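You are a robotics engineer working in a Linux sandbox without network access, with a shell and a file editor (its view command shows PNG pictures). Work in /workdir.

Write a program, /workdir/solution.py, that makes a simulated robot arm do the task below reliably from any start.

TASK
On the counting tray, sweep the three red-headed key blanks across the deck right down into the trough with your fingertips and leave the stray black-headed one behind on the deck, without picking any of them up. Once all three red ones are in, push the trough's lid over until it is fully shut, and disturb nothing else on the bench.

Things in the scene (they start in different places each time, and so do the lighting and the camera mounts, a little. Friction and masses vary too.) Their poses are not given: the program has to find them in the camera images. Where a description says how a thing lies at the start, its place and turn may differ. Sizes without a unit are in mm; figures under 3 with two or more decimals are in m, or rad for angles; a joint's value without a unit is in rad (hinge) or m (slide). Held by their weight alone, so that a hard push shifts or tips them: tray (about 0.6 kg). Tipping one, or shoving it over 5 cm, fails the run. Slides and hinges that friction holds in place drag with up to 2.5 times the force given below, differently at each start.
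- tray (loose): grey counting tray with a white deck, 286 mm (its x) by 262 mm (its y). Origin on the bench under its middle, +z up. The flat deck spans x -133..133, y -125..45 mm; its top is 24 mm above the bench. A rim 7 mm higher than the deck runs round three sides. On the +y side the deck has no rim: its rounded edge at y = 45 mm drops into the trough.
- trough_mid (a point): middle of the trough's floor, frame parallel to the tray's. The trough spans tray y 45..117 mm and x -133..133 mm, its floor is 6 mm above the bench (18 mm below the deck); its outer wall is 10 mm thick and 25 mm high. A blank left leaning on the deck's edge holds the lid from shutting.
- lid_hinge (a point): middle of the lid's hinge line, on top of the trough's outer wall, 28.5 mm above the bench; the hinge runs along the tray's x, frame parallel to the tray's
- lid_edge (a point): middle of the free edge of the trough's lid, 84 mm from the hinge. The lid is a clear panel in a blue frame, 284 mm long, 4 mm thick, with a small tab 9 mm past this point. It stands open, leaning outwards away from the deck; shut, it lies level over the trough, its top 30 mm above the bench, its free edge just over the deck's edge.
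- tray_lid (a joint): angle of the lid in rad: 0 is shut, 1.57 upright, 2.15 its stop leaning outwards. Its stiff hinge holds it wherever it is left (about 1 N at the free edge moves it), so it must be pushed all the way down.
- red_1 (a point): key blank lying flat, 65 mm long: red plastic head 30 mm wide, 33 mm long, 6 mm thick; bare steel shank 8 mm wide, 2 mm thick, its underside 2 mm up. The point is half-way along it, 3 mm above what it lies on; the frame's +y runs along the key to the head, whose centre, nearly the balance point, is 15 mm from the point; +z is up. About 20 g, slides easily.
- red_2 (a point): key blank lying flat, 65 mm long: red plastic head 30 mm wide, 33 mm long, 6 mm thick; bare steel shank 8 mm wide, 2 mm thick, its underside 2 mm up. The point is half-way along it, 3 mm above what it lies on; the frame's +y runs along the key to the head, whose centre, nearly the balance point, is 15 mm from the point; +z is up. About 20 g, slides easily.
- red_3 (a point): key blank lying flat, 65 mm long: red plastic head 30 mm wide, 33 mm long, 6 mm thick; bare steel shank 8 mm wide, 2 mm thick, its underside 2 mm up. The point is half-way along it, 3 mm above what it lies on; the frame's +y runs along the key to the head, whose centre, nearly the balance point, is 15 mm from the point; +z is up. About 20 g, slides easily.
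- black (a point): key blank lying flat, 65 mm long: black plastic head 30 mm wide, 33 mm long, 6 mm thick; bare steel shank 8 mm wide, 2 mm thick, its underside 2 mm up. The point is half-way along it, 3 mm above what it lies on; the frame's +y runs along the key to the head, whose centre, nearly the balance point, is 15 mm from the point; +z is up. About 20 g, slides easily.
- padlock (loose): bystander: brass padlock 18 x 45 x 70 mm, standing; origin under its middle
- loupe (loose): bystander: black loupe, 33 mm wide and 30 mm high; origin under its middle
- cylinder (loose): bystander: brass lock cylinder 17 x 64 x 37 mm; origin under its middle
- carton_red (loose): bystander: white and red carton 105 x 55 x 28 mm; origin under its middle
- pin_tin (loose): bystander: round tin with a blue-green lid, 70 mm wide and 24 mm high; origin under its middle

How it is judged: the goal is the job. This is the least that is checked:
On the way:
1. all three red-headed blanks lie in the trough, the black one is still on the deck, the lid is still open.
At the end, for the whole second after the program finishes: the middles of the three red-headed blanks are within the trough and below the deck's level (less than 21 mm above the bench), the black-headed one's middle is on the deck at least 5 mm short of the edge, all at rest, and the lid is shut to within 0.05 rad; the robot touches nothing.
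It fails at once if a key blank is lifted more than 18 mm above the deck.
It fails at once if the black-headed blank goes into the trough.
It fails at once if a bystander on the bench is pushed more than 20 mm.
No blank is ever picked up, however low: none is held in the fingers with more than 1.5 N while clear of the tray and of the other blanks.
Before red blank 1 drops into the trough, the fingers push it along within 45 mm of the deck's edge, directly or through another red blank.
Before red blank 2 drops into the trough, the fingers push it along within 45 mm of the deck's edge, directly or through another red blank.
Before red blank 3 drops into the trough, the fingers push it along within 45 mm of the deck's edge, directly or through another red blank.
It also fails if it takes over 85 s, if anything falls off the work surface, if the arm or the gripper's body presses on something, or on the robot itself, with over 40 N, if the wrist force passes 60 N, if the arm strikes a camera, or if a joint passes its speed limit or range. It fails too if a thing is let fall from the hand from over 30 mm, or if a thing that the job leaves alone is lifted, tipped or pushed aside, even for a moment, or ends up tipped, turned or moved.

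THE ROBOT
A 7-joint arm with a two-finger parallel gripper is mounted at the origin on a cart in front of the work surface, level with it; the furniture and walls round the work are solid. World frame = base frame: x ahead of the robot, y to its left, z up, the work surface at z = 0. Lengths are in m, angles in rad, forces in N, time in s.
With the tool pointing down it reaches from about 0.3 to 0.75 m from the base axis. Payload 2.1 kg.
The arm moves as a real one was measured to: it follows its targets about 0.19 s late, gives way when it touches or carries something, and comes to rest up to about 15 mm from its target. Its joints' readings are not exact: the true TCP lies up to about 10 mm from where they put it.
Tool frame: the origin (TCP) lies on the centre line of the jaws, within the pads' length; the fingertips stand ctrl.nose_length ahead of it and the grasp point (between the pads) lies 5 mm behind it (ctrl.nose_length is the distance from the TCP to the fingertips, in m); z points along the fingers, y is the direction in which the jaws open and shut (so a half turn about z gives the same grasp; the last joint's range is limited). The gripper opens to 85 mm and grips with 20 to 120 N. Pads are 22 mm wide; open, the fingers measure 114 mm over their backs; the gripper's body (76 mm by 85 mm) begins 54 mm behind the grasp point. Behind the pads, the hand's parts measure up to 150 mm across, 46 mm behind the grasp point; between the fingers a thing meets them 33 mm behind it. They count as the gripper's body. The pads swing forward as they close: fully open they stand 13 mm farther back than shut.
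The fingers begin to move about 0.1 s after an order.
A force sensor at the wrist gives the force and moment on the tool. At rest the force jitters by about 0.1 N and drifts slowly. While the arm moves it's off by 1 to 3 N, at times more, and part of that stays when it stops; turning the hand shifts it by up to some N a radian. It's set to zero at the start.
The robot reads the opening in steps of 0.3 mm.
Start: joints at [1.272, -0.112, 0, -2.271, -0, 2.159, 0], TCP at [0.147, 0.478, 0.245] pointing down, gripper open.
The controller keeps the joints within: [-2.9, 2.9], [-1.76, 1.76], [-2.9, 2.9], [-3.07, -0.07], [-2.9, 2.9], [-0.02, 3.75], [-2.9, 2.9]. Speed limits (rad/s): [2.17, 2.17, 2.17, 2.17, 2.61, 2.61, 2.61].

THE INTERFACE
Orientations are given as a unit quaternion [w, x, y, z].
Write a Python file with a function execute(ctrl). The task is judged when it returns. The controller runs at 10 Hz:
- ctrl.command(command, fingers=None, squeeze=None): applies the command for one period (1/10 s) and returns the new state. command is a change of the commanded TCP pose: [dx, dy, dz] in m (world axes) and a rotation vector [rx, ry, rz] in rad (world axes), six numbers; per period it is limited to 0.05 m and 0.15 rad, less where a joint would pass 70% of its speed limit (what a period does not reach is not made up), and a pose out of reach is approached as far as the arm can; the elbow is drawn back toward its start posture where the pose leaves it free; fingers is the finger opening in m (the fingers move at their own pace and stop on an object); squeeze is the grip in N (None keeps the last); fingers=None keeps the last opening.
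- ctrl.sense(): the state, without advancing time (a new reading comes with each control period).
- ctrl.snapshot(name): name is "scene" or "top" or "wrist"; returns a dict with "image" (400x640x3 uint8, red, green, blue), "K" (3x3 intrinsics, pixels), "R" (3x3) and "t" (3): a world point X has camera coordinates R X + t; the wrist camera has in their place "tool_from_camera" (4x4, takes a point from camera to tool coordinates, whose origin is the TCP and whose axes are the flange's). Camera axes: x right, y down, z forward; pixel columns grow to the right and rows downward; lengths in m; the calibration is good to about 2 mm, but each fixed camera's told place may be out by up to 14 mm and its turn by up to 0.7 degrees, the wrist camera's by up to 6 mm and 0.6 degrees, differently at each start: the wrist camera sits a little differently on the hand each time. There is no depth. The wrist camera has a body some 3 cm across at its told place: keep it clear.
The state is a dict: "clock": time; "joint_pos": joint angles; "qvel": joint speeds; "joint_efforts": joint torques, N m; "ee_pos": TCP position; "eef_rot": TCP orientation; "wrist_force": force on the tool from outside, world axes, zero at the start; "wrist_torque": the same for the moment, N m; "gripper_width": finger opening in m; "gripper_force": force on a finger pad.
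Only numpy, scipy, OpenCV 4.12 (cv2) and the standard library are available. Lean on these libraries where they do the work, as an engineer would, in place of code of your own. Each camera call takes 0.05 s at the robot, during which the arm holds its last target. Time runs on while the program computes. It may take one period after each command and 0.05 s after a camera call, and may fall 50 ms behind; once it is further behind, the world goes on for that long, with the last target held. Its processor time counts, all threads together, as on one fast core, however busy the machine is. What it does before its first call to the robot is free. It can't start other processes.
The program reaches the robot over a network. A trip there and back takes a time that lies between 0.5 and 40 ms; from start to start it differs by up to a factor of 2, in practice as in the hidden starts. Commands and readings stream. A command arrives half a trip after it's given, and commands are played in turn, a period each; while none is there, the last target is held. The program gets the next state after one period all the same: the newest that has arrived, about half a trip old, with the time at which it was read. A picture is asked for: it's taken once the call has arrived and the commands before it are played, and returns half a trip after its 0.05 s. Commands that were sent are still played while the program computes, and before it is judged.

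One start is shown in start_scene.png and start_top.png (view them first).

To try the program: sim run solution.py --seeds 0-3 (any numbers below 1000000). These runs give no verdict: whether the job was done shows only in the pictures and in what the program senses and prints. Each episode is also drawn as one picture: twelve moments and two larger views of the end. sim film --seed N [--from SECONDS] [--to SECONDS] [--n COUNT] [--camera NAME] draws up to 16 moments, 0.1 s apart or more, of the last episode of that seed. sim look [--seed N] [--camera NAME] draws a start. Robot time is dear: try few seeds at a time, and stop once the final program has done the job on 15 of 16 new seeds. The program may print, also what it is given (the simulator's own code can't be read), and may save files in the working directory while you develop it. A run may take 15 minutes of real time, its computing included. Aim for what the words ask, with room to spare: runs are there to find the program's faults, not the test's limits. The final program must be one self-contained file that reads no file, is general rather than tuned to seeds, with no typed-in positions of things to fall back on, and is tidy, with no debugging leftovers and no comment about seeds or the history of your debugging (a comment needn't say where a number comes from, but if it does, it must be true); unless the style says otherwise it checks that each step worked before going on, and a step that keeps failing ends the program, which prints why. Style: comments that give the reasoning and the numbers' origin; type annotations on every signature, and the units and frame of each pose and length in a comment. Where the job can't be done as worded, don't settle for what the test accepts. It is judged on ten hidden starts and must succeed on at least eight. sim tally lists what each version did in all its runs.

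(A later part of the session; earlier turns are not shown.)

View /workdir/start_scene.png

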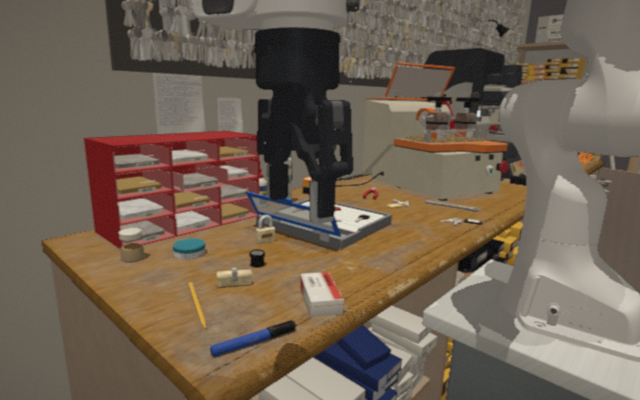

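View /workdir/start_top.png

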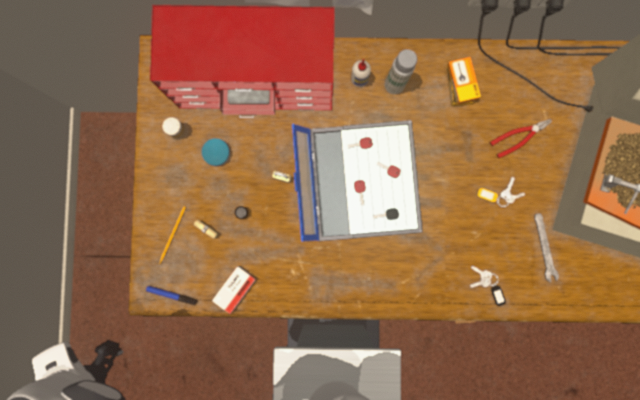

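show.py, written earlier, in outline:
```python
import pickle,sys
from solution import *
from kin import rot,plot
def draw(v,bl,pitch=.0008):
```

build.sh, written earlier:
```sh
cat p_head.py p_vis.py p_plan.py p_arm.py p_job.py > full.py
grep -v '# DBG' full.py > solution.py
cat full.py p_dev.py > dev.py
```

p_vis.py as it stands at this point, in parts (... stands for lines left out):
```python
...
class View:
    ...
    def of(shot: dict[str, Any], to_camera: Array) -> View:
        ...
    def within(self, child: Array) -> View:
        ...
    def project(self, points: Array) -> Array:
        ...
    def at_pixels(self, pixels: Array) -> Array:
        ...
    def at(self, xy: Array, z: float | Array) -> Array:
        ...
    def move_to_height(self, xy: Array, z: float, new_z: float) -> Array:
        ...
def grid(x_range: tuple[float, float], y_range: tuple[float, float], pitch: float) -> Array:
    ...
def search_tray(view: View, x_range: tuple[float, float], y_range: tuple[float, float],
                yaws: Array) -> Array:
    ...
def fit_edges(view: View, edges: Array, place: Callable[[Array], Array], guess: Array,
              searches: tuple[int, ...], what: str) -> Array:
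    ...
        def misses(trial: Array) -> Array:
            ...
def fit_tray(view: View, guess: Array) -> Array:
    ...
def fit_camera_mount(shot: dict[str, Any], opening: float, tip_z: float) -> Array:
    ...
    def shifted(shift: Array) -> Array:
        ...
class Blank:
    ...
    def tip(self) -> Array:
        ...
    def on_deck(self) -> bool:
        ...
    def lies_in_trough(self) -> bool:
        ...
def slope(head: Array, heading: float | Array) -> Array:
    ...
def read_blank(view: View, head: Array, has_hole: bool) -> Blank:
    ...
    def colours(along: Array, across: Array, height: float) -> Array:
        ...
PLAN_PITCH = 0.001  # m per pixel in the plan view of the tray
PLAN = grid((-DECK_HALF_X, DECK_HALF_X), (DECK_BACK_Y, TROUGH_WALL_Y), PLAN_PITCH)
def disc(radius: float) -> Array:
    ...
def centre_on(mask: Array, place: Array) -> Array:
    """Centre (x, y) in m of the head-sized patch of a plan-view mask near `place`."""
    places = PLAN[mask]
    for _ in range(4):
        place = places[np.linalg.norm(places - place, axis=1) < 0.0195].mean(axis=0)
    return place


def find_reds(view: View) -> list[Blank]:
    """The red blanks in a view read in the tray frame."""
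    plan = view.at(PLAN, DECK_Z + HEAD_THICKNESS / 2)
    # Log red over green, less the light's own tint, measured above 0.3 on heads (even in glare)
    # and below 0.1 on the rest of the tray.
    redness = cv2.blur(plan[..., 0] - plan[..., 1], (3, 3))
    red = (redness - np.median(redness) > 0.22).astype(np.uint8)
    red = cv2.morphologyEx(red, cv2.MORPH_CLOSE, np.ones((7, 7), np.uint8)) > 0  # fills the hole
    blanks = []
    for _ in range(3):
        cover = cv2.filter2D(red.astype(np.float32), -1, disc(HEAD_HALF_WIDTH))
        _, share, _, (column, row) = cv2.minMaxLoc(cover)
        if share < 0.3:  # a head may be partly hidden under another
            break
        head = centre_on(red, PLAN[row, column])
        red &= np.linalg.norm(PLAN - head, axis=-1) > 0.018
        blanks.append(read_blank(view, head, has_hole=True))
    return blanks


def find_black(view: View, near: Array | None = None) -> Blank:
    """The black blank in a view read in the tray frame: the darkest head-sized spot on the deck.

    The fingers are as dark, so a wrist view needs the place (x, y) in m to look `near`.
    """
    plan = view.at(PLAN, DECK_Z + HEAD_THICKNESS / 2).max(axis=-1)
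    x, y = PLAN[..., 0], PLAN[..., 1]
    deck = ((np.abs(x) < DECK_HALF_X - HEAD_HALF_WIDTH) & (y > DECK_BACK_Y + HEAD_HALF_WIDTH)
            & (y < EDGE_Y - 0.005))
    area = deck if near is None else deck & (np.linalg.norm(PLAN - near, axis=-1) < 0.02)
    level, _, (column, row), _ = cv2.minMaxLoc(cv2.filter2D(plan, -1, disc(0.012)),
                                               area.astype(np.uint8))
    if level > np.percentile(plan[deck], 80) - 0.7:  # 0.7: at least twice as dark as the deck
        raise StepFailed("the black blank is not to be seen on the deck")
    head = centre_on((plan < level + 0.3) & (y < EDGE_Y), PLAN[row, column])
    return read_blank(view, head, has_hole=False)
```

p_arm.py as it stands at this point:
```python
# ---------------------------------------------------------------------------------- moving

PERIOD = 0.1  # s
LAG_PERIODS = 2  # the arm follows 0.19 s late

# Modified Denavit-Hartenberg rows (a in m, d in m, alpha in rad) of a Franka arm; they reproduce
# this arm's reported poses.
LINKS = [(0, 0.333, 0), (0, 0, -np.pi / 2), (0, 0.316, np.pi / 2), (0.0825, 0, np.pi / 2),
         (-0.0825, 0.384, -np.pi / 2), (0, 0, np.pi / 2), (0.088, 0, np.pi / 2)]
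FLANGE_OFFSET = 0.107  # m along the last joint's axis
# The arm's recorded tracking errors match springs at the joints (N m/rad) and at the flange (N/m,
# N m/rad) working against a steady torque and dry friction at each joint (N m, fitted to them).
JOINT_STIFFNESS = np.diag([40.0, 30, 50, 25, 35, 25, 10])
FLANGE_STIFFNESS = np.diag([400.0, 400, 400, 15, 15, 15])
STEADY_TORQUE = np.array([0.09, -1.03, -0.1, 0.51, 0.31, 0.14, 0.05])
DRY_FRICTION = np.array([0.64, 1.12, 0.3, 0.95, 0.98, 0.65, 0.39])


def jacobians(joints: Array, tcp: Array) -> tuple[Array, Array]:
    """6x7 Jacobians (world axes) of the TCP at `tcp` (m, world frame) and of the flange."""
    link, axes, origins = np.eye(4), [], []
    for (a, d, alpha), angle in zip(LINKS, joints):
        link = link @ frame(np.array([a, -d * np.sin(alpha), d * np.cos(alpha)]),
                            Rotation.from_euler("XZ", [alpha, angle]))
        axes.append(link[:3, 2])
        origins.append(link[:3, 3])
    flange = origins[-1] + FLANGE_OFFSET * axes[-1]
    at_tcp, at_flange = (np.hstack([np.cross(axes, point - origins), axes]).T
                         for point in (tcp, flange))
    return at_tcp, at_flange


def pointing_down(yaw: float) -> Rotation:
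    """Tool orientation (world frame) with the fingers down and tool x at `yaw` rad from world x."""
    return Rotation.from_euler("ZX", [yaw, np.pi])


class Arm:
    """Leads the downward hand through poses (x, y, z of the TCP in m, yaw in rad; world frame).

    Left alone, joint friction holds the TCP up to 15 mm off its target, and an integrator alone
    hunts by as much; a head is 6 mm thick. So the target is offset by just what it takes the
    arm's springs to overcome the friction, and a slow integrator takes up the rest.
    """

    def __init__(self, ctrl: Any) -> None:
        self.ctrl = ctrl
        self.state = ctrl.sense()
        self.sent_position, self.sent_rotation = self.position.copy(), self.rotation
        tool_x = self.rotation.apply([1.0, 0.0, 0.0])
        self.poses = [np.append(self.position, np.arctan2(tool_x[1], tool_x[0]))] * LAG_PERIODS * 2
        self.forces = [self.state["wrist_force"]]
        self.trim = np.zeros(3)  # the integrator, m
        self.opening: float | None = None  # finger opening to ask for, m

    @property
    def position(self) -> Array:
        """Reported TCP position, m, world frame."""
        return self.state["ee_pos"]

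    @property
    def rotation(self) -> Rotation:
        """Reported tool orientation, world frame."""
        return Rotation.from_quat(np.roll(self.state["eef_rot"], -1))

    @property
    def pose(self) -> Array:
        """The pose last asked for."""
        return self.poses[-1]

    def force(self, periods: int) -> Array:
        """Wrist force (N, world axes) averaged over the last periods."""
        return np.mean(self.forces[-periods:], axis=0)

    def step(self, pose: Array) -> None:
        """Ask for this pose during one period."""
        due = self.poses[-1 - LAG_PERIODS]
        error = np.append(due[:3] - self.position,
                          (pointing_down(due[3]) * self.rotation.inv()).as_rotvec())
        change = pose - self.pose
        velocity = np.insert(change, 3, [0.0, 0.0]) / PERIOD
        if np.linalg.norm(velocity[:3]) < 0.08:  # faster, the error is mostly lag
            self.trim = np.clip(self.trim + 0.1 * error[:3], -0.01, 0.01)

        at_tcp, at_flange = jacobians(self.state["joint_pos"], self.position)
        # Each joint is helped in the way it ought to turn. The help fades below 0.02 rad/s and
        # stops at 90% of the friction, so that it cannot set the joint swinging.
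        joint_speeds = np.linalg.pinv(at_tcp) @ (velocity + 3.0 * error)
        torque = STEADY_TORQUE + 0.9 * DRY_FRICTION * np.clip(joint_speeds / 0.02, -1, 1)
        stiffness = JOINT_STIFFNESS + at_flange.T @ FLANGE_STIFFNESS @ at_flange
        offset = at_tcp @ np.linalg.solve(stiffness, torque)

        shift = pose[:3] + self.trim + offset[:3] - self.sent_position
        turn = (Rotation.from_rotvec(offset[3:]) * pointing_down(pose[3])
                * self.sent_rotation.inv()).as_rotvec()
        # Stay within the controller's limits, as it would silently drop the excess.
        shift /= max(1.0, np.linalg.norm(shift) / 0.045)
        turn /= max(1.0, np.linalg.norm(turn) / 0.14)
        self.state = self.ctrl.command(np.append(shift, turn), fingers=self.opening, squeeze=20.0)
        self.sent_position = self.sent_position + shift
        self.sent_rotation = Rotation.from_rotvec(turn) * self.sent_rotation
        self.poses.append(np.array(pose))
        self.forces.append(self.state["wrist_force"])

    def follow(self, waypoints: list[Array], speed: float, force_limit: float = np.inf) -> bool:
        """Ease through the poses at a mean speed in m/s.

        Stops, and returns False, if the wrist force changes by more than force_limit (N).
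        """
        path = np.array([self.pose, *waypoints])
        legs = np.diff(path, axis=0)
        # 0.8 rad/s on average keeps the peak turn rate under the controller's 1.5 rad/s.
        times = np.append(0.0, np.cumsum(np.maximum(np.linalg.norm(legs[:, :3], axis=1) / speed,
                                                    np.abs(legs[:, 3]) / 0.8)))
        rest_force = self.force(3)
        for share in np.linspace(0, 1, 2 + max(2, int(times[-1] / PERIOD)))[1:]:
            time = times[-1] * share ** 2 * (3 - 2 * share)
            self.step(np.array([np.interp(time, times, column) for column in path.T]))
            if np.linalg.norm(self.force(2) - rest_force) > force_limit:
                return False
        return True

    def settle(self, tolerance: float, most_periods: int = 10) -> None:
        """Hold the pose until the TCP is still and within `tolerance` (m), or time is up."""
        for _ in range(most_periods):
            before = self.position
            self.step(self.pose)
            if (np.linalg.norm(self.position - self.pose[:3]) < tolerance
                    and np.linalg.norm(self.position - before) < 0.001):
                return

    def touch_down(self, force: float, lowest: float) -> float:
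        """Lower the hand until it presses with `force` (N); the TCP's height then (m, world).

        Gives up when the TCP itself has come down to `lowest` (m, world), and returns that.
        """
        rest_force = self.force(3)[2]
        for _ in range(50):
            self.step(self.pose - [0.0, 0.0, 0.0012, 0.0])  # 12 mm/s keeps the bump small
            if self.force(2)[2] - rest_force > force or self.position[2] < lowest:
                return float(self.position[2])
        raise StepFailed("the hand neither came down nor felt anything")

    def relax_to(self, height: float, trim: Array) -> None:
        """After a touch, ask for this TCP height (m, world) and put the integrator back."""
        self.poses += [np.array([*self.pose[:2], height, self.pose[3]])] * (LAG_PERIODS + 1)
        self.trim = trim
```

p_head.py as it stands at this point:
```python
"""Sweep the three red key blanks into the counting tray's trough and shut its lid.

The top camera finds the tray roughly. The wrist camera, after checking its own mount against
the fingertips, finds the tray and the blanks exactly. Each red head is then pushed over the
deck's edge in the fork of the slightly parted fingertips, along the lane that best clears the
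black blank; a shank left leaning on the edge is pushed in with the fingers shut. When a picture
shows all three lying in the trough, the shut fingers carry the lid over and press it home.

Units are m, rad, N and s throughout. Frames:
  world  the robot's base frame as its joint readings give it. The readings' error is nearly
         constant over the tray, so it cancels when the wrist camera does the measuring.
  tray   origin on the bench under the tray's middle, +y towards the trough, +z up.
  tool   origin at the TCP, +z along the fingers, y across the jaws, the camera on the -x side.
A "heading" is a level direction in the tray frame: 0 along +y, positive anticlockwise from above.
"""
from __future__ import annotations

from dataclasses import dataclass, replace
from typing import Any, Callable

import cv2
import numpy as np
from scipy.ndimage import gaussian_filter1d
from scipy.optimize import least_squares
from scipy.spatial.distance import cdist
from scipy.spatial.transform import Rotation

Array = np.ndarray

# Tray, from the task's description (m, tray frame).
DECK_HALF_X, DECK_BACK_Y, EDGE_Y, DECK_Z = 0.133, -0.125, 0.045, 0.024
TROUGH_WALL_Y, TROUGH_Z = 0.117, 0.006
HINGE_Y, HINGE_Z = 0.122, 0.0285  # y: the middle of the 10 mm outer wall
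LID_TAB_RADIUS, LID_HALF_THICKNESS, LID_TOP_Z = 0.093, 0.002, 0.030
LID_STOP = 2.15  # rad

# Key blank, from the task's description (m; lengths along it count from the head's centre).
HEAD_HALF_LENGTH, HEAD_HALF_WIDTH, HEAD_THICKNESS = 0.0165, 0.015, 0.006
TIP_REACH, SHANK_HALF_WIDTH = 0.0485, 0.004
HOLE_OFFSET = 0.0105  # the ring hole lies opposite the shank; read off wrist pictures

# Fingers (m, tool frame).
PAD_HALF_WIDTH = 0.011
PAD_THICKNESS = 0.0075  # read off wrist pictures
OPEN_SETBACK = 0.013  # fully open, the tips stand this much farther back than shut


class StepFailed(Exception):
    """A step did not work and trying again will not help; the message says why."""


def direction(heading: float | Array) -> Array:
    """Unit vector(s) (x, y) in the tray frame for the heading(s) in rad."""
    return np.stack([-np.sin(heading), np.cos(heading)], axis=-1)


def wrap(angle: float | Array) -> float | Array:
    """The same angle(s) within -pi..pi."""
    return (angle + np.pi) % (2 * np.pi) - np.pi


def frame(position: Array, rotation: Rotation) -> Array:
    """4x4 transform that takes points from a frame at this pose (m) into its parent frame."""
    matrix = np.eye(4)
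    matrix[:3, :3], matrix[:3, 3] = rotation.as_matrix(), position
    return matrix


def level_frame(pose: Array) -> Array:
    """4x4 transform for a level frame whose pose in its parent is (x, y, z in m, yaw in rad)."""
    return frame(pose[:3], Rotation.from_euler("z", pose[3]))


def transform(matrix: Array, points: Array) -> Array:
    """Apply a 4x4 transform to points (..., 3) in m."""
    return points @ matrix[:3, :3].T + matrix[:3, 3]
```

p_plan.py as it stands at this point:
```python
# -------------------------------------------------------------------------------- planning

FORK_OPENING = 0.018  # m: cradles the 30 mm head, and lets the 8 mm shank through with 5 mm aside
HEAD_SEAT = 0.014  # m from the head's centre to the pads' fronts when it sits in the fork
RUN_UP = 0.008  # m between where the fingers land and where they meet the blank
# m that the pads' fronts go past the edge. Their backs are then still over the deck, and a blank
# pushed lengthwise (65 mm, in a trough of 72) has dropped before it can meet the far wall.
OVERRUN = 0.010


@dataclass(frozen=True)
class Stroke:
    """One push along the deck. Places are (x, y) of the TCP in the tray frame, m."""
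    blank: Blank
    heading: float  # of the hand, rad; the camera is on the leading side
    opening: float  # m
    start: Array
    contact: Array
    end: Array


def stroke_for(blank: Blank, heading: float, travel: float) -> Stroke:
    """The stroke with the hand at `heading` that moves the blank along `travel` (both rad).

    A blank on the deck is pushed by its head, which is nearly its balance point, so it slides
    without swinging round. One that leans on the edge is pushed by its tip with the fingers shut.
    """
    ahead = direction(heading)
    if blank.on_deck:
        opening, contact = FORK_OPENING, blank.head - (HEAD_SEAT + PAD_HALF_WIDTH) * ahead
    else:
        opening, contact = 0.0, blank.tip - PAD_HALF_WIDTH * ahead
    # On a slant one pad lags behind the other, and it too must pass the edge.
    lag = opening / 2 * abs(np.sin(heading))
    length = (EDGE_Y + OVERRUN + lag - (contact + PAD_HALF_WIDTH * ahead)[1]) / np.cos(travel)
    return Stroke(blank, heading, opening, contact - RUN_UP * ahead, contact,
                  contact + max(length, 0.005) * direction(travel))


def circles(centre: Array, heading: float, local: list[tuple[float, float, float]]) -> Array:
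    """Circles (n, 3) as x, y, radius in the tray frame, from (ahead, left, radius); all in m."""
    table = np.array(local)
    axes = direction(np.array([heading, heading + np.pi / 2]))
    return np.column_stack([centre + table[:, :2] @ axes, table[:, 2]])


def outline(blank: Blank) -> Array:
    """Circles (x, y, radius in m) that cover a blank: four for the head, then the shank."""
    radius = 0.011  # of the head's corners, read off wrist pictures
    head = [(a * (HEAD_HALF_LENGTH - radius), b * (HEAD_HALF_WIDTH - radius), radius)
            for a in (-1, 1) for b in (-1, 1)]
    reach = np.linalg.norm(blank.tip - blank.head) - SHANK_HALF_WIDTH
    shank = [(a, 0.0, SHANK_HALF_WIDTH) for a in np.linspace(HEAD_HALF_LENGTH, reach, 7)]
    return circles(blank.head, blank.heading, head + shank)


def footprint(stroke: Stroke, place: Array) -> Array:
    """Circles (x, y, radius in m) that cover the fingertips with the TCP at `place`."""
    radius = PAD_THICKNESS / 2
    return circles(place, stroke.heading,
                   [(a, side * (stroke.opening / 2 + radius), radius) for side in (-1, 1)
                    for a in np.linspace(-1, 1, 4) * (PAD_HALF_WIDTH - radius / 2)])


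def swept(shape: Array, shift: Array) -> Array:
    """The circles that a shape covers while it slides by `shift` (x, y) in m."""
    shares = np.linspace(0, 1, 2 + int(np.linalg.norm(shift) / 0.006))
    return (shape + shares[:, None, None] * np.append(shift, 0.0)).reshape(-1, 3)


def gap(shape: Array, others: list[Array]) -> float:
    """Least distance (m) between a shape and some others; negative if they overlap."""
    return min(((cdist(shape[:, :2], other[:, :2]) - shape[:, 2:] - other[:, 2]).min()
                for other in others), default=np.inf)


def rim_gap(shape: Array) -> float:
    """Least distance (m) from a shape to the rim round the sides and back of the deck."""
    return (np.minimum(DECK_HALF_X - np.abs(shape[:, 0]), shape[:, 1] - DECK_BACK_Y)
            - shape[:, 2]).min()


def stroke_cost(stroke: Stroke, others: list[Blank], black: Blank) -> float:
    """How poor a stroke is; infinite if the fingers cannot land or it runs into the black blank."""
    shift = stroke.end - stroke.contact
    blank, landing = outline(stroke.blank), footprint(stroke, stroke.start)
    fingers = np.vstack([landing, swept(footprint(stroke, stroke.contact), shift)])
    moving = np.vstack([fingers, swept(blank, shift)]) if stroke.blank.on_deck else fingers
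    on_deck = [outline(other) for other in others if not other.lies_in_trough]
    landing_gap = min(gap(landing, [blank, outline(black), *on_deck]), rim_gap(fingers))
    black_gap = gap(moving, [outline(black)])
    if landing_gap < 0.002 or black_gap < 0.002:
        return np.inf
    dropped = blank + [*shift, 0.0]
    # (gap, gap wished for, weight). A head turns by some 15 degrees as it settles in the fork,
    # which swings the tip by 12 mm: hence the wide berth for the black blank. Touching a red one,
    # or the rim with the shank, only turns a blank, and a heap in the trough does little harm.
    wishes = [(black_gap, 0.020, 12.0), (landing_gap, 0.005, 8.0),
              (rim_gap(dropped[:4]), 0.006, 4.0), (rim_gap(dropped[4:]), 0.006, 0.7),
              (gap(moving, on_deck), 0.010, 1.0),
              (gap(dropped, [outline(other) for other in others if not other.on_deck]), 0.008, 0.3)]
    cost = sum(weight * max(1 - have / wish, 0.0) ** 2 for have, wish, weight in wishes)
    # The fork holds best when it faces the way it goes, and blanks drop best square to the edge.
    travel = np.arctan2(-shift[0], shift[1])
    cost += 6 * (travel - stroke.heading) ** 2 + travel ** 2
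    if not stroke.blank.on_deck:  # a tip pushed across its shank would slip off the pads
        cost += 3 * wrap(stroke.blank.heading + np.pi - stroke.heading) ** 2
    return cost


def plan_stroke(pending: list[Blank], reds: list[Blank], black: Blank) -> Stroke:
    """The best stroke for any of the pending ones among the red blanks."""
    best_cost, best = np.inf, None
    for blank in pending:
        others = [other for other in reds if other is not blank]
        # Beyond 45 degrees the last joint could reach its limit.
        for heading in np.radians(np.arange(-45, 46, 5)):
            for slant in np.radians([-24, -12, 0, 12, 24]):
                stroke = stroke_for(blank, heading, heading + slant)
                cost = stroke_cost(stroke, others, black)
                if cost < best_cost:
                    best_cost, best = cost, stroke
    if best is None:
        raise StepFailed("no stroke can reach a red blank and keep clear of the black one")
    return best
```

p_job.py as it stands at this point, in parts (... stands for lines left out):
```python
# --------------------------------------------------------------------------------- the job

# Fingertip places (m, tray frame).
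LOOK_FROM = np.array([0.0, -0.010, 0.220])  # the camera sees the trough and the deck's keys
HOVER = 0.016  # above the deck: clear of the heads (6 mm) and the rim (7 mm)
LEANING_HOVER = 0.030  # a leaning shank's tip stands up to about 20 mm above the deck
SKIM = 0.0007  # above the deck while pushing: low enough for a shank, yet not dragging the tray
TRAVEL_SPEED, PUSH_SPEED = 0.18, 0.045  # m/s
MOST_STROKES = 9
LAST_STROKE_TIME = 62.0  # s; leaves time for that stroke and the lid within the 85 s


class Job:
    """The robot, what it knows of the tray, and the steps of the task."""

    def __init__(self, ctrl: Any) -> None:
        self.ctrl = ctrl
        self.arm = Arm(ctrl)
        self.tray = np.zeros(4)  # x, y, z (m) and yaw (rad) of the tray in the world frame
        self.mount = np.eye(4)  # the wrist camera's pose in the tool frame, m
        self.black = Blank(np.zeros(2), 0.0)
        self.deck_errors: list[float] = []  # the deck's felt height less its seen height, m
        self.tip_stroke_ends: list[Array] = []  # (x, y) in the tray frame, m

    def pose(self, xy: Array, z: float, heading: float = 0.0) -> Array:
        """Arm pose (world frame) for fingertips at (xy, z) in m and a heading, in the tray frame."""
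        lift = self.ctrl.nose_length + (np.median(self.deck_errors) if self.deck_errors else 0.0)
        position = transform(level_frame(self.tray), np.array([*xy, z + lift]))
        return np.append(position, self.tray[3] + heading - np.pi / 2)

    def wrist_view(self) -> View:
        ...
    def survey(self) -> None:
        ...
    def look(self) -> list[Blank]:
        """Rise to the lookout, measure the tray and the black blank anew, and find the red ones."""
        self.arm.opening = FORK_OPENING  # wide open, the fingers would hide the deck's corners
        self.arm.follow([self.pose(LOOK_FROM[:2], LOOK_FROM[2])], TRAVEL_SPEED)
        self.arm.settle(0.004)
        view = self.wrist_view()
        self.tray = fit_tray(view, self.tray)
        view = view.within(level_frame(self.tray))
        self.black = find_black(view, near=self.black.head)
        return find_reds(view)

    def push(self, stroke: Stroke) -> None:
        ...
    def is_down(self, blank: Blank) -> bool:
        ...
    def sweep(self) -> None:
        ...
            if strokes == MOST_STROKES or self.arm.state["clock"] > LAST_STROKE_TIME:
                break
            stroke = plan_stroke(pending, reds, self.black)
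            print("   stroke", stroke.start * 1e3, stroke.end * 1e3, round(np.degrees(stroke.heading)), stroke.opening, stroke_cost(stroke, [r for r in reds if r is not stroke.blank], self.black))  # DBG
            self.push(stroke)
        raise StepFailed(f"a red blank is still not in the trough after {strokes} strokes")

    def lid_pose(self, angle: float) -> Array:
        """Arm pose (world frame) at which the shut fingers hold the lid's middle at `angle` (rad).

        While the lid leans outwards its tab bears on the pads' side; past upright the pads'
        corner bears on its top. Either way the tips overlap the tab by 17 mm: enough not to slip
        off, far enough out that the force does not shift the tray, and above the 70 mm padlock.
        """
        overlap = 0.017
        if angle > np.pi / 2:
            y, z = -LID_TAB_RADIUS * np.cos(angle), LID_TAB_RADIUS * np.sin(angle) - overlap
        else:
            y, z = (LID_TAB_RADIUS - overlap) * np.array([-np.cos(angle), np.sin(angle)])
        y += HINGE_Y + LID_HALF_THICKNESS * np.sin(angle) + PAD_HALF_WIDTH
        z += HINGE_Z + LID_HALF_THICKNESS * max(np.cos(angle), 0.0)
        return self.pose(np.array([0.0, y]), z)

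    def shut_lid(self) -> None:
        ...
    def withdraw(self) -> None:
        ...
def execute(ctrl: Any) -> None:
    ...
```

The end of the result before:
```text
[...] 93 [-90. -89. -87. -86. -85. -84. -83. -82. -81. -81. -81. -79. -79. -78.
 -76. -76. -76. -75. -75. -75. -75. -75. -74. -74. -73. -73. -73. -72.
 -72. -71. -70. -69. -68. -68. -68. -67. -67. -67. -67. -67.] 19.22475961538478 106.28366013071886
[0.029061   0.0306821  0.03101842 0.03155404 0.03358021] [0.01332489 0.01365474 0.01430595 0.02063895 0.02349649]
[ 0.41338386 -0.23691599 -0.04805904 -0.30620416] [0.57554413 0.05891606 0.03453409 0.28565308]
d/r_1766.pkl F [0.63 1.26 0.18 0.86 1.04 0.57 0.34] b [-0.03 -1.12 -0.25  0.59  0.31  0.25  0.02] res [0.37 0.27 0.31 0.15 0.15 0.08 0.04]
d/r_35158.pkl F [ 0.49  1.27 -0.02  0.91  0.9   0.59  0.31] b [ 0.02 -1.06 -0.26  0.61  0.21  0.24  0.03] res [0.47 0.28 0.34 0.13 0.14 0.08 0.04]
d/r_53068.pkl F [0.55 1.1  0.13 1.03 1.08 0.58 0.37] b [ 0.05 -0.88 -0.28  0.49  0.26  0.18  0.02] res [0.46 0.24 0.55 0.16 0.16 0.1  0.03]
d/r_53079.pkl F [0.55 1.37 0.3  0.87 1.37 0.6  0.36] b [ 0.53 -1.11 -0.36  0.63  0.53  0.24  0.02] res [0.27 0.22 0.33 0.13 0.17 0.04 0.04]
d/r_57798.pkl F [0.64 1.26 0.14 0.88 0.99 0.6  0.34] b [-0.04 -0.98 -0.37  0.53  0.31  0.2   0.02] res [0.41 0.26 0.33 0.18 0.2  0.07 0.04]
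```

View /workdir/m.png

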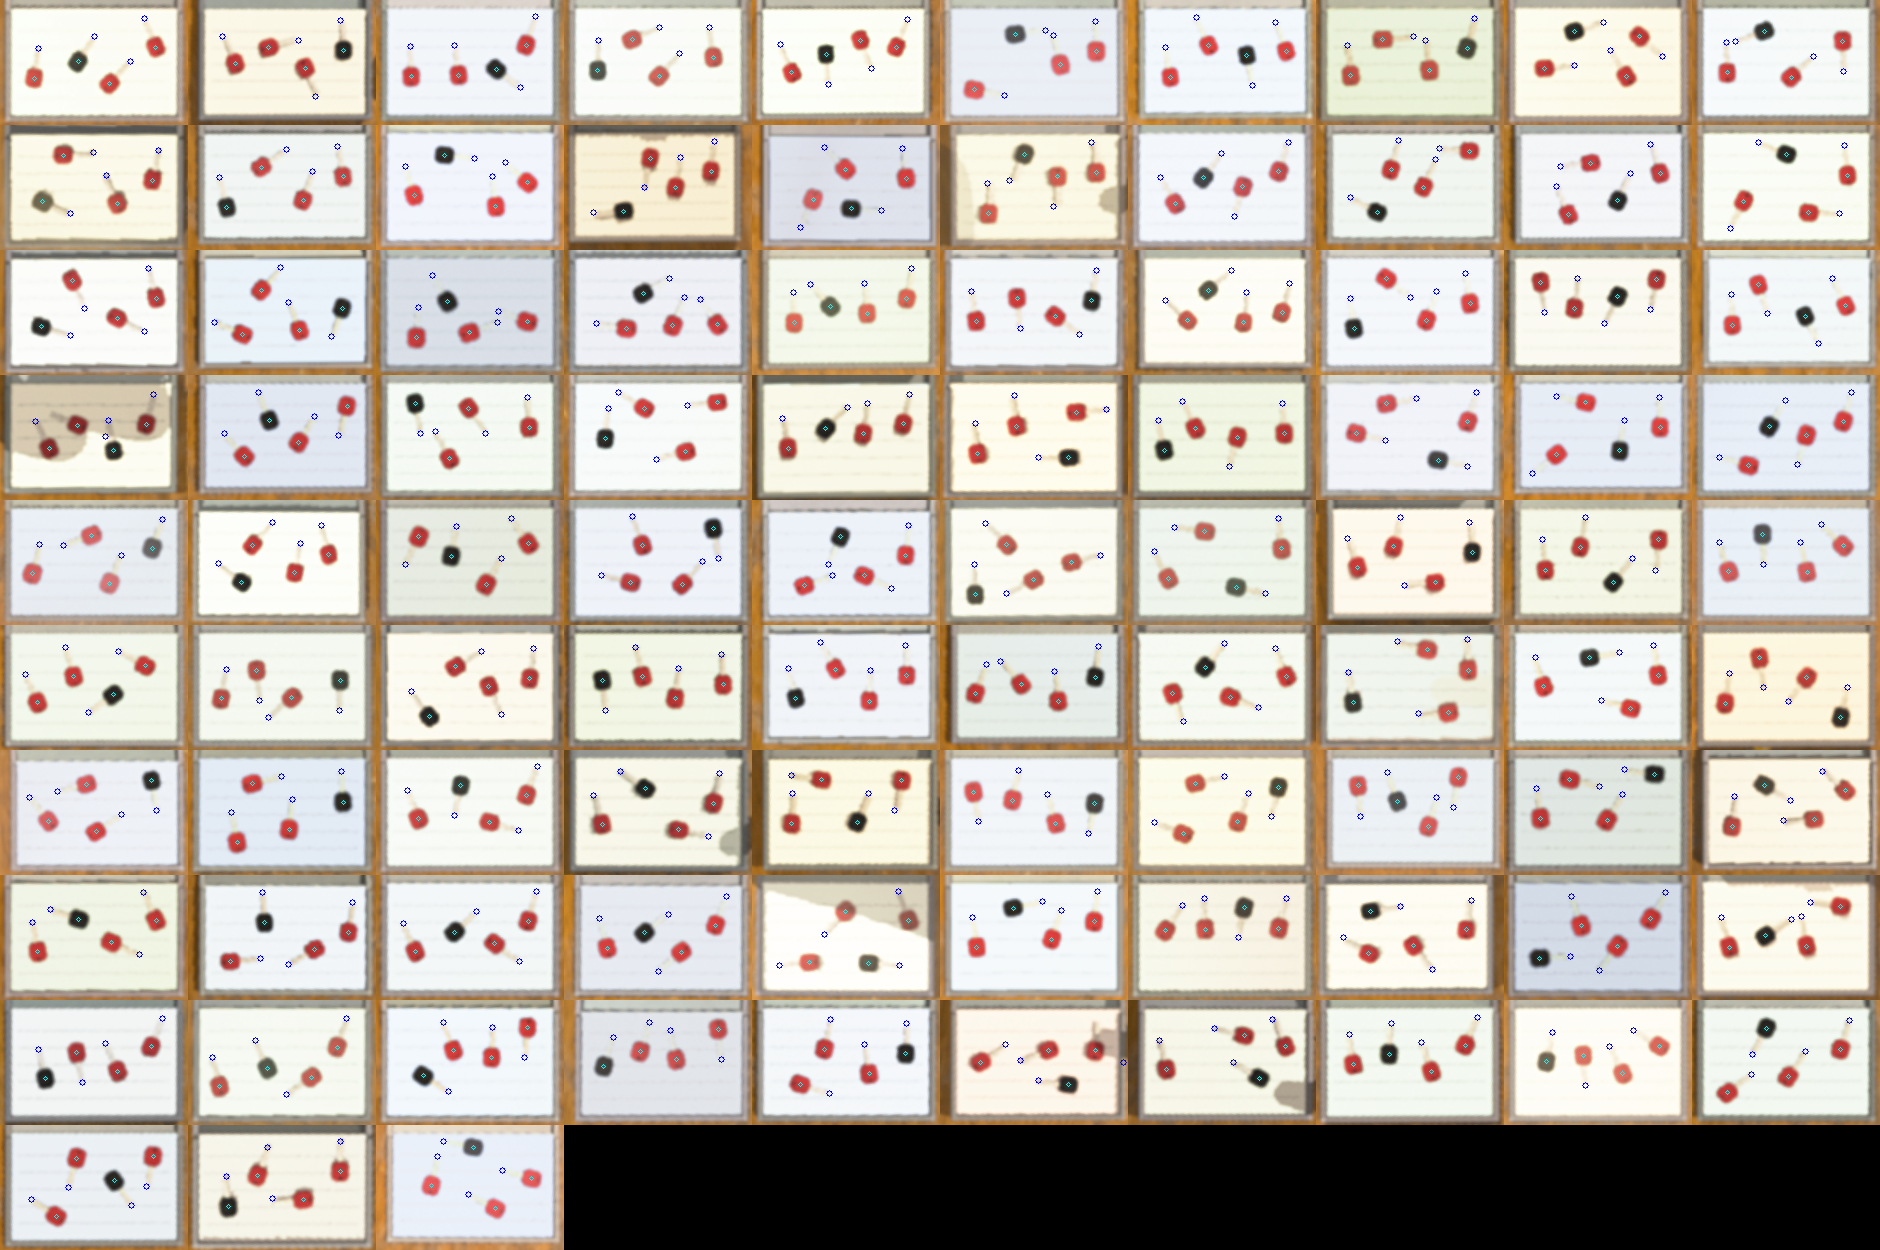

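```bash
cd /workdir; python3 - <<'E'
def sub(f,a,b):
    s=open(f).read(); assert a in s,a; open(f,'w').write(s.replace(a,b))
sub('p_vis.py','''- 0.7:  # 0.7: at least twice as dark as the deck''','''- 0.35:  # even in glare it is far darker than that''')
sub('p_arm.py','[0.09, -1.03, -0.1, 0.51, 0.31, 0.14, 0.05]','[0.05, -1.03, -0.2, 0.56, 0.30, 0.21, 0.03]')
sub('p_arm.py','[0.64, 1.12, 0.3, 0.95, 0.98, 0.65, 0.39]','[0.58, 1.20, 0.20, 0.92, 1.00, 0.60, 0.36]')
sub('p_arm.py','below 0.02 rad/s','below 0.012 rad/s')
sub('p_arm.py','joint_speeds / 0.02,','joint_speeds / 0.012,')
sub('p_head.py','from typing import','from enum import Enum, auto\nfrom typing import')
s=open('p_plan.py').read()
a=s.index('@dataclass'); b=s.index('def circles'); c=s.index('def stroke_cost')
s=s[:a]+'''class Kind(Enum):
    """How the fingertips move a blank."""
    FORK = auto()  # parted, they push the head, which is nearly the balance point, over the edge
    TIP = auto()  # shut, they push in a shank that was left leaning on the edge
    SLIDE = auto()  # resting on the head, they slide it to where the fork can get behind it


@dataclass(frozen=True)
class Stroke:
    """One move along the deck. Places are (x, y) of the TCP in the tray frame, m."""
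    kind: Kind
    blank: Blank
    heading: float  # of the hand, rad; the camera is on the leading side
    start: Array
    contact: Array
    end: Array

    @property
    def opening(self) -> float:
        """Of the fingers, m."""
        return FORK_OPENING if self.kind is Kind.FORK else 0.0


def push_over_edge(blank: Blank, heading: float, travel: float) -> Stroke:
    """The stroke with the hand at `heading` that pushes the blank in along `travel` (both rad)."""
    ahead = direction(heading)
    kind, front = ((Kind.FORK, blank.head - HEAD_SEAT * ahead) if blank.on_deck
                   else (Kind.TIP, blank.tip))
    # On a slant one pad of the fork lags behind the other, and it too must pass the edge.
    lag = FORK_OPENING / 2 * abs(np.sin(heading)) if kind is Kind.FORK else 0.0
    length = max((EDGE_Y + OVERRUN + lag - front[1]) / np.cos(travel), 0.005)
    contact = front - PAD_HALF_WIDTH * ahead
    return Stroke(kind, blank, heading, contact - RUN_UP * ahead, contact,
                  contact + length * direction(travel))


'''+s[b:c]+'''def shortfall(wishes: list[tuple[float, float, float]]) -> float:
    """Cost of gaps that are smaller than wished, from (gap in m, wish in m, weight)."""
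    return sum(weight * max(1 - have / wish, 0.0) ** 2 for have, wish, weight in wishes)


def push_cost(stroke: Stroke, others: list[Blank], black: Blank) -> float:
    """How poor a push is; infinite if the fingers cannot land or it runs into the black blank."""
    shift = stroke.end - stroke.contact
    blank, landing = outline(stroke.blank), footprint(stroke, stroke.start)
    fingers = np.vstack([landing, swept(footprint(stroke, stroke.contact), shift)])
    on_deck = [outline(other) for other in others if not other.lies_in_trough]
    landing_gap = min(gap(landing, [blank, *on_deck]), rim_gap(fingers))
    if landing_gap < 0.002:
        return np.inf
    moving = np.vstack([fingers, swept(blank, shift)]) if stroke.kind is Kind.FORK else fingers
    black_gap = gap(moving, [outline(black)])
    if black_gap < 0.002:
        return np.inf
    dropped = blank + [*shift, 0.0]
    in_trough = [outline(other) for other in others if not other.on_deck]
    # A head turns by up to about 15 degrees as it settles in the fork, which swings the tip by
    # 12 mm: hence the wide berth for the black blank. Touching a red one, or the rim with the
    # shank, only turns a blank, and a heap in the trough is merely harder to read.
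    cost = shortfall([(black_gap, 0.020, 12.0), (landing_gap, 0.005, 12.0),
                      (rim_gap(dropped[:4]), 0.006, 4.0), (rim_gap(dropped[4:]), 0.006, 0.5),
                      (gap(moving, on_deck), 0.010, 1.0), (gap(dropped, in_trough), 0.008, 0.15)])
    # The fork holds best when it faces the way it goes, and blanks drop best square to the edge.
    travel = np.arctan2(-shift[0], shift[1])
    cost += 6 * (travel - stroke.heading) ** 2 + travel ** 2
    if stroke.kind is Kind.TIP:  # a tip pushed across its shank would slip off the pads
        cost += 3 * wrap(stroke.blank.heading + np.pi - stroke.heading) ** 2
    return cost


def best_push(blank: Blank, others: list[Blank], black: Blank, step: int) -> tuple[float, Stroke]:
    """Cost and stroke of the best push for a blank, trying headings `step` degrees apart."""
    # Beyond 45 degrees the last joint could reach its limit.
    strokes = [push_over_edge(blank, heading, heading + slant)
               for heading in np.radians(np.arange(-45, 46, step))
               for slant in np.radians(np.arange(-20, 21, max(10, 4 * step // 3)))]
    return min(((push_cost(stroke, others, black), stroke) for stroke in strokes), key=itemgetter(0))


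def best_slide(blank: Blank, others: list[Blank], black: Blank) -> tuple[float, Stroke]:
    """Cost, with that of the push to follow, and stroke of the best slide for a blank."""
    options = []
    for heading, length in product(np.radians(np.arange(-90, 91, 30)), (0.022, 0.045)):
        shift = length * direction(heading)
        moving = swept(outline(blank), shift)
        black_gap = gap(moving, [outline(black)])
        cost = np.inf
        # The head stays well on the deck, so that it is the fork that sweeps it over the edge.
        if black_gap > 0.002 and rim_gap(moving) > 0 and (blank.head + shift)[1] < EDGE_Y - 0.030:
            cost = (best_push(replace(blank, head=blank.head + shift), others, black, 15)[0]
                    + shortfall([(black_gap, 0.012, 12.0),
                                 (gap(moving, [outline(other) for other in others]), 0.008, 2.0)]))
        options.append((cost, Stroke(Kind.SLIDE, blank, 0.0, blank.head, blank.head,
                                     blank.head + shift)))
    return min(options, key=itemgetter(0))


def plan_stroke(pending: list[Blank], reds: list[Blank], black: Blank) -> Stroke:
    """The best stroke for any of the pending ones among the red blanks.

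    Easy pushes go first, which clears the deck for the harder ones. A slide takes some 7 s more,
    so it is used only where it does clearly better than every push.
    """
    slide_cost = 3.0  # as poor as passing the black blank at 10 mm
    cases = [(blank, [other for other in reds if other is not blank]) for blank in pending]
    options = [best_push(blank, others, black, 5) for blank, others in cases]
    if min(cost for cost, _ in options) > slide_cost:
        slides = [best_slide(blank, others, black) for blank, others in cases if blank.on_deck]
        options += [(cost + slide_cost, stroke) for cost, stroke in slides]
    cost, stroke = min(options, key=itemgetter(0))
    if np.isinf(cost):
        raise StepFailed("no stroke can reach a red blank and keep clear of the black one")
    print("   cost", round(cost, 2))  # DBG
    return stroke


'''
s=s.replace("RUN_UP = 0.008","RUN_UP = 0.007")
open('p_plan.py','w').write(s)
sub('p_head.py','from typing import','from itertools import product\nfrom operator import itemgetter\nfrom typing import')

s=open('p_job.py').read()
a=s.index('    def push('); b=s.index('    def lid_pose')
s=s[:a]+'''    def aim(self, stroke: Stroke) -> None:
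        """Hover over a stroke's start and refine the offset from a close picture of the head."""
        hover = LEANING_HOVER if stroke.kind is Kind.TIP else HOVER
        # The shut fingers would hide the head that they are to land on, so they wait behind it.
        place = stroke.start - [0.0, 0.030 if stroke.kind is Kind.SLIDE else 0.0]
        self.arm.opening = stroke.opening
        self.arm.follow([self.pose(place, DECK_Z + hover, stroke.heading)], TRAVEL_SPEED)
        self.arm.settle(0.003)
        if stroke.kind is Kind.TIP:  # a leaning head's height, and so its place, is less certain
            return
        view = self.wrist_view().within(level_frame(self.tray) @ level_frame(np.append(self.offset, 0)))
        for head in find_red_heads(view):
            if np.linalg.norm(head - stroke.blank.head) < 0.010:
                self.offset[:2] += head - stroke.blank.head
                print("   hover shift", (head - stroke.blank.head) * 1e3, self.offset * 1e3)  # DBG

    def carry_out(self, stroke: Stroke) -> bool:
        """Make a stroke. One that goes wrong is broken off, for the next look to sort out."""
        arm, heading = self.arm, stroke.heading
        floor = DECK_Z + (HEAD_THICKNESS if stroke.kind is Kind.SLIDE else 0.0)
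        self.aim(stroke)
        arm.follow([self.pose(stroke.start, floor + 0.009, heading)], PUSH_SPEED)
        arm.settle(0.0015, most_periods=6)

        expected, trim = self.pose(stroke.start, floor)[2], arm.trim
        miss = arm.touch_down(force=1.2, lowest=expected - 0.008) - expected
        arm.relax_to(expected + miss, trim)
        print("   felt", miss * 1e3, "xy err", (arm.position - arm.pose[:3])[:2] * 1e3, arm.state["clock"])  # DBG
        # The seen height is good to about 1.5 mm; landing on a shank would add 4 mm.
        done = abs(miss) < 0.003
        if done:
            self.offset[2] += miss
            depth = SLIDE_DEPTH if stroke.kind is Kind.SLIDE else 0.0
            arm.integrating[2] = depth == 0.0  # or it would press ever harder
            path = [self.pose(place, floor - depth, heading) for place in (stroke.contact, stroke.end)]
            done = arm.follow(path, PUSH_SPEED, force_limit=9.0)
            if done:
                arm.settle(0.002, most_periods=4)
            else:
                print("the fingers met something on the way")
            arm.integrating[2] = True
        else:
            print(f"the fingers landed {1000 * miss:+.1f} mm off the expected height")
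        arm.follow([arm.pose + [0.0, 0.0, LEANING_HOVER, 0.0]], TRAVEL_SPEED)
        return done

    def sweep(self) -> None:
        """Move red blanks until a picture shows them all lying in the trough."""
        reds = self.look()
        if len(reds) < 3:
            raise StepFailed(f"only {len(reds)} red blanks are to be seen")
        tip_strokes: list[Stroke] = []  # those made since a head was last moved
        while pending := [blank for blank in reds if not is_down(blank, tip_strokes)]:
            if self.arm.state["clock"] > LAST_STROKE_TIME:
                raise StepFailed(f"{len(pending)} red blank(s) will not go into the trough")
            stroke = plan_stroke(pending, reds, self.black)
            print("   stroke", stroke.kind.name, stroke.start * 1e3, stroke.end * 1e3, round(np.degrees(stroke.heading)))  # DBG
            done = self.carry_out(stroke)
            if stroke.kind is not Kind.TIP:
                tip_strokes = []
            elif done:
                tip_strokes.append(stroke)
            reds = self.look()
        if len(reds) < 2:  # one head may lie on another and hide it
            raise StepFailed("the red blanks are neither on the deck nor in the trough")

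'''+s[b:]
s=s.replace('''class Job:''','''def is_down(blank: Blank, tip_strokes: list[Stroke]) -> bool:
    """Whether a red blank lies in the trough.

    A tip lying against the trough's side, or under another blank, can seem to lean on the edge.
    It does not if the shut fingers have already grazed the deck where it seems to be.
    """
    tip = [np.append(blank.tip, 0.0)[None]]
    grazed = any(gap(swept(footprint(stroke, stroke.start), stroke.end - stroke.start), tip) < 0.002
                 for stroke in tip_strokes)
    return blank.lies_in_trough or (grazed and not blank.on_deck)


class Job:''')
s=s.replace('''        self.deck_errors: list[float] = []  # the deck's felt height less its seen height, m
        self.tip_stroke_ends: list[Array] = []  # (x, y) in the tray frame, m
''','''        # Where things prove to be from close by, less where the lookout put them (m, tray frame).
        # It comes to about 5 mm, from small turns of the camera and of the arm's readings.
        self.offset = np.zeros(3)
''')
s=s.replace('''        lift = self.ctrl.nose_length + (np.median(self.deck_errors) if self.deck_errors else 0.0)
        position = transform(level_frame(self.tray), np.array([*xy, z + lift]))
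''','''        position = transform(level_frame(self.tray), self.offset + [*xy, z + self.ctrl.nose_length])
''')
s=s.replace('''        return find_reds(view)
''','''        reds = [read_blank(view, head, has_hole=True) for head in find_red_heads(view)]
        print(f"t={self.arm.state['clock']:.1f}", self.tray, [(b.head * 1e3, round(np.degrees(b.heading)), round(b.tip[1] * 1e3)) for b in reds + [self.black]])  # DBG
        return reds
''')
s=s.replace("SKIM = 0.0007  # above the deck while pushing: low enough for a shank, yet not dragging the tray\n","SLIDE_DEPTH = 0.004  # aimed below the head's top; the arm gives 0.6 N per mm, so about 2.5 N\n").replace("MOST_STROKES = 9\n","").replace("[0.0, -0.010, 0.220]","[0.0, -0.016, 0.245]")
s=s.replace("HOVER = 0.016  #","HOVER = 0.018  #")
open('p_job.py','w').write(s)
sub('p_arm.py','self.trim + 0.1 * error[:3]','self.trim + 0.1 * error[:3] * self.integrating')
sub('p_arm.py','''# the integrator, m
''','''# the integrator, m
        self.integrating = np.ones(3, bool)  # per world axis
''')
sub('p_vis.py','''def find_reds(view: View) -> list[Blank]:
    """The red blanks in a view read in the tray frame."""''','''def find_red_heads(view: View) -> list[Array]:
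    """Where (x, y) in m the red heads show in the plan of a view read in the tray frame."""''')
sub('p_vis.py','    blanks = []\n','    heads = []\n')
sub('p_vis.py','''        blanks.append(read_blank(view, head, has_hole=True))
    return blanks''','''        heads.append(head)
    return heads''')
E
sh build.sh; cat > pl.py <<'E'
from show import *
import time
L=pickle.load(open('d/lay.pkl','rb')); names=open('l.txt').read().split()+open('l2.txt').read().split(); seeds=list(range(10,34))+list(range(100,170)); seeds.pop(names.index('/workdir/pics/look_72.png'))
print('missing seed',(list(range(10,34))+list(range(100,170)))[names.index('/workdir/pics/look_72.png')])
for sd,(r,k,p) in zip(seeds,L):
    reds=list(r); o=[];bad=False
    for it in range(7):
        pend=[b for b in reds if b.on_deck]
        if not pend: break
        t=time.process_time()
        try: s=plan_stroke(pend,reds,k)
        except StepFailed: o.append('FAIL');bad=True;break
        t=time.process_time()-t; oth=[b for b in reds if b is not s.blank]; sh=s.end-s.contact
        g=gap(swept(outline(s.blank),sh),[outline(k)])*1e3
        c=push_cost(s,oth,k) if s.kind is Kind.FORK else 0
        o.append(f'{s.kind.name} g{g:.0f} c{c:.1f} {t:.1f}s'); bad|=g<10 or c>3 or s.kind is Kind.SLIDE
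        reds=oth+[replace(s.blank,head=s.blank.head+sh)]
    if bad: print(sd,' | '.join(o))
E
python3 pl.py
```

View /workdir/pics/look_72.png

```text
missing seed 138
15 FORK g67 c0.1 0.1s | FORK g12 c2.1 0.1s | SLIDE g63 c0.0 0.1s | FORK g12 c2.0 0.0s
18 FORK g44 c0.3 0.2s | SLIDE g31 c0.0 0.4s | FORK g28 c0.1 0.1s | SLIDE g34 c0.0 0.2s | FORK g4 c7.7 0.1s
19 FORK g20 c0.0 0.2s | FORK g93 c0.8 0.1s | SLIDE g13 c0.0 0.1s | FORK g17 c3.0 0.0s
25 FORK g85 c0.0 0.1s | FORK g27 c0.9 0.1s | SLIDE g31 c0.0 0.1s | FORK g39 c0.1 0.0s
28 FORK g30 c0.0 0.1s | FORK g40 c0.0 0.1s | SLIDE g49 c0.0 0.2s | FORK g84 c0.0 0.0s
29 FORK g62 c0.1 0.1s | FORK g28 c0.9 0.1s | SLIDE g64 c0.0 0.2s | FORK g26 c0.8 0.1s
32 FORK g65 c0.0 0.1s | FORK g17 c1.2 0.1s | SLIDE g29 c0.0 0.1s | FORK g31 c0.1 0.0s
33 FORK g48 c0.0 0.1s | FORK g20 c1.9 0.1s | SLIDE g17 c0.0 0.1s | FORK g16 c0.7 0.0s
102 FORK g58 c0.0 0.1s | FORK g17 c0.7 0.1s | SLIDE g19 c0.0 0.1s | FORK g20 c0.0 0.1s
106 FORK g70 c0.0 0.1s | FORK g32 c0.0 0.1s | FORK g4 c8.3 0.1s
115 FORK g71 c0.0 0.1s | FORK g25 c1.2 0.1s | SLIDE g24 c0.0 0.1s | FORK g19 c0.0 0.1s
120 FORK g64 c0.1 0.1s | FORK g20 c1.5 0.1s | SLIDE g10 c0.0 0.1s | FORK g29 c0.1 0.0s
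133 FORK g89 c0.0 0.1s | FORK g160 c0.1 0.1s | SLIDE g69 c0.0 0.2s | FORK g49 c0.3 0.1s
134 FORK g35 c0.0 0.1s | FORK g48 c0.1 0.1s | SLIDE g53 c0.0 0.2s | FORK g22 c1.9 0.0s
137 FORK g89 c0.0 0.2s | FORK g51 c0.1 0.1s | SLIDE g149 c0.0 0.1s | FORK g161 c0.1 0.0s
146 FORK g63 c0.0 0.1s | FORK g24 c0.1 0.1s | SLIDE g26 c0.0 0.1s | FORK g23 c0.2 0.0s
148 FORK g23 c0.1 0.1s | FORK g101 c0.1 0.1s | SLIDE g17 c0.0 0.1s | FORK g13 c1.3 0.0s
150 FORK g58 c0.0 0.1s | FORK g23 c0.0 0.1s | SLIDE g33 c0.0 0.1s | FORK g19 c1.1 0.0s
151 FORK g52 c0.0 0.1s | FORK g56 c0.1 0.1s | SLIDE g61 c0.0 0.2s | FORK g81 c0.0 0.1s
154 FORK g80 c0.0 0.2s | FORK g18 c0.9 0.1s | FAIL
158 FORK g84 c0.0 0.1s | FORK g16 c1.7 0.1s | SLIDE g35 c0.0 0.2s | FORK g22 c0.0 0.1s
162 FORK g74 c0.0 0.1s | FORK g36 c0.2 0.1s | SLIDE g29 c0.0 0.2s | FORK g48 c0.0 0.0s
163 FORK g88 c0.0 0.2s | FORK g33 c0.1 0.1s | SLIDE g25 c0.0 0.1s | FORK g33 c0.1 0.1s
166 FORK g82 c0.0 0.2s | FORK g22 c0.1 0.1s | SLIDE g17 c0.0 0.1s | FORK g9 c3.7 0.1s
167 FORK g36 c0.3 0.1s | FORK g32 c0.9 0.1s | SLIDE g76 c0.0 0.2s | FORK g80 c0.0 0.1s
169 FORK g33 c0.0 0.1s | FORK g15 c0.9 0.1s | SLIDE g57 c0.0 0.2s | FORK g20 c1.1 0.0s
```

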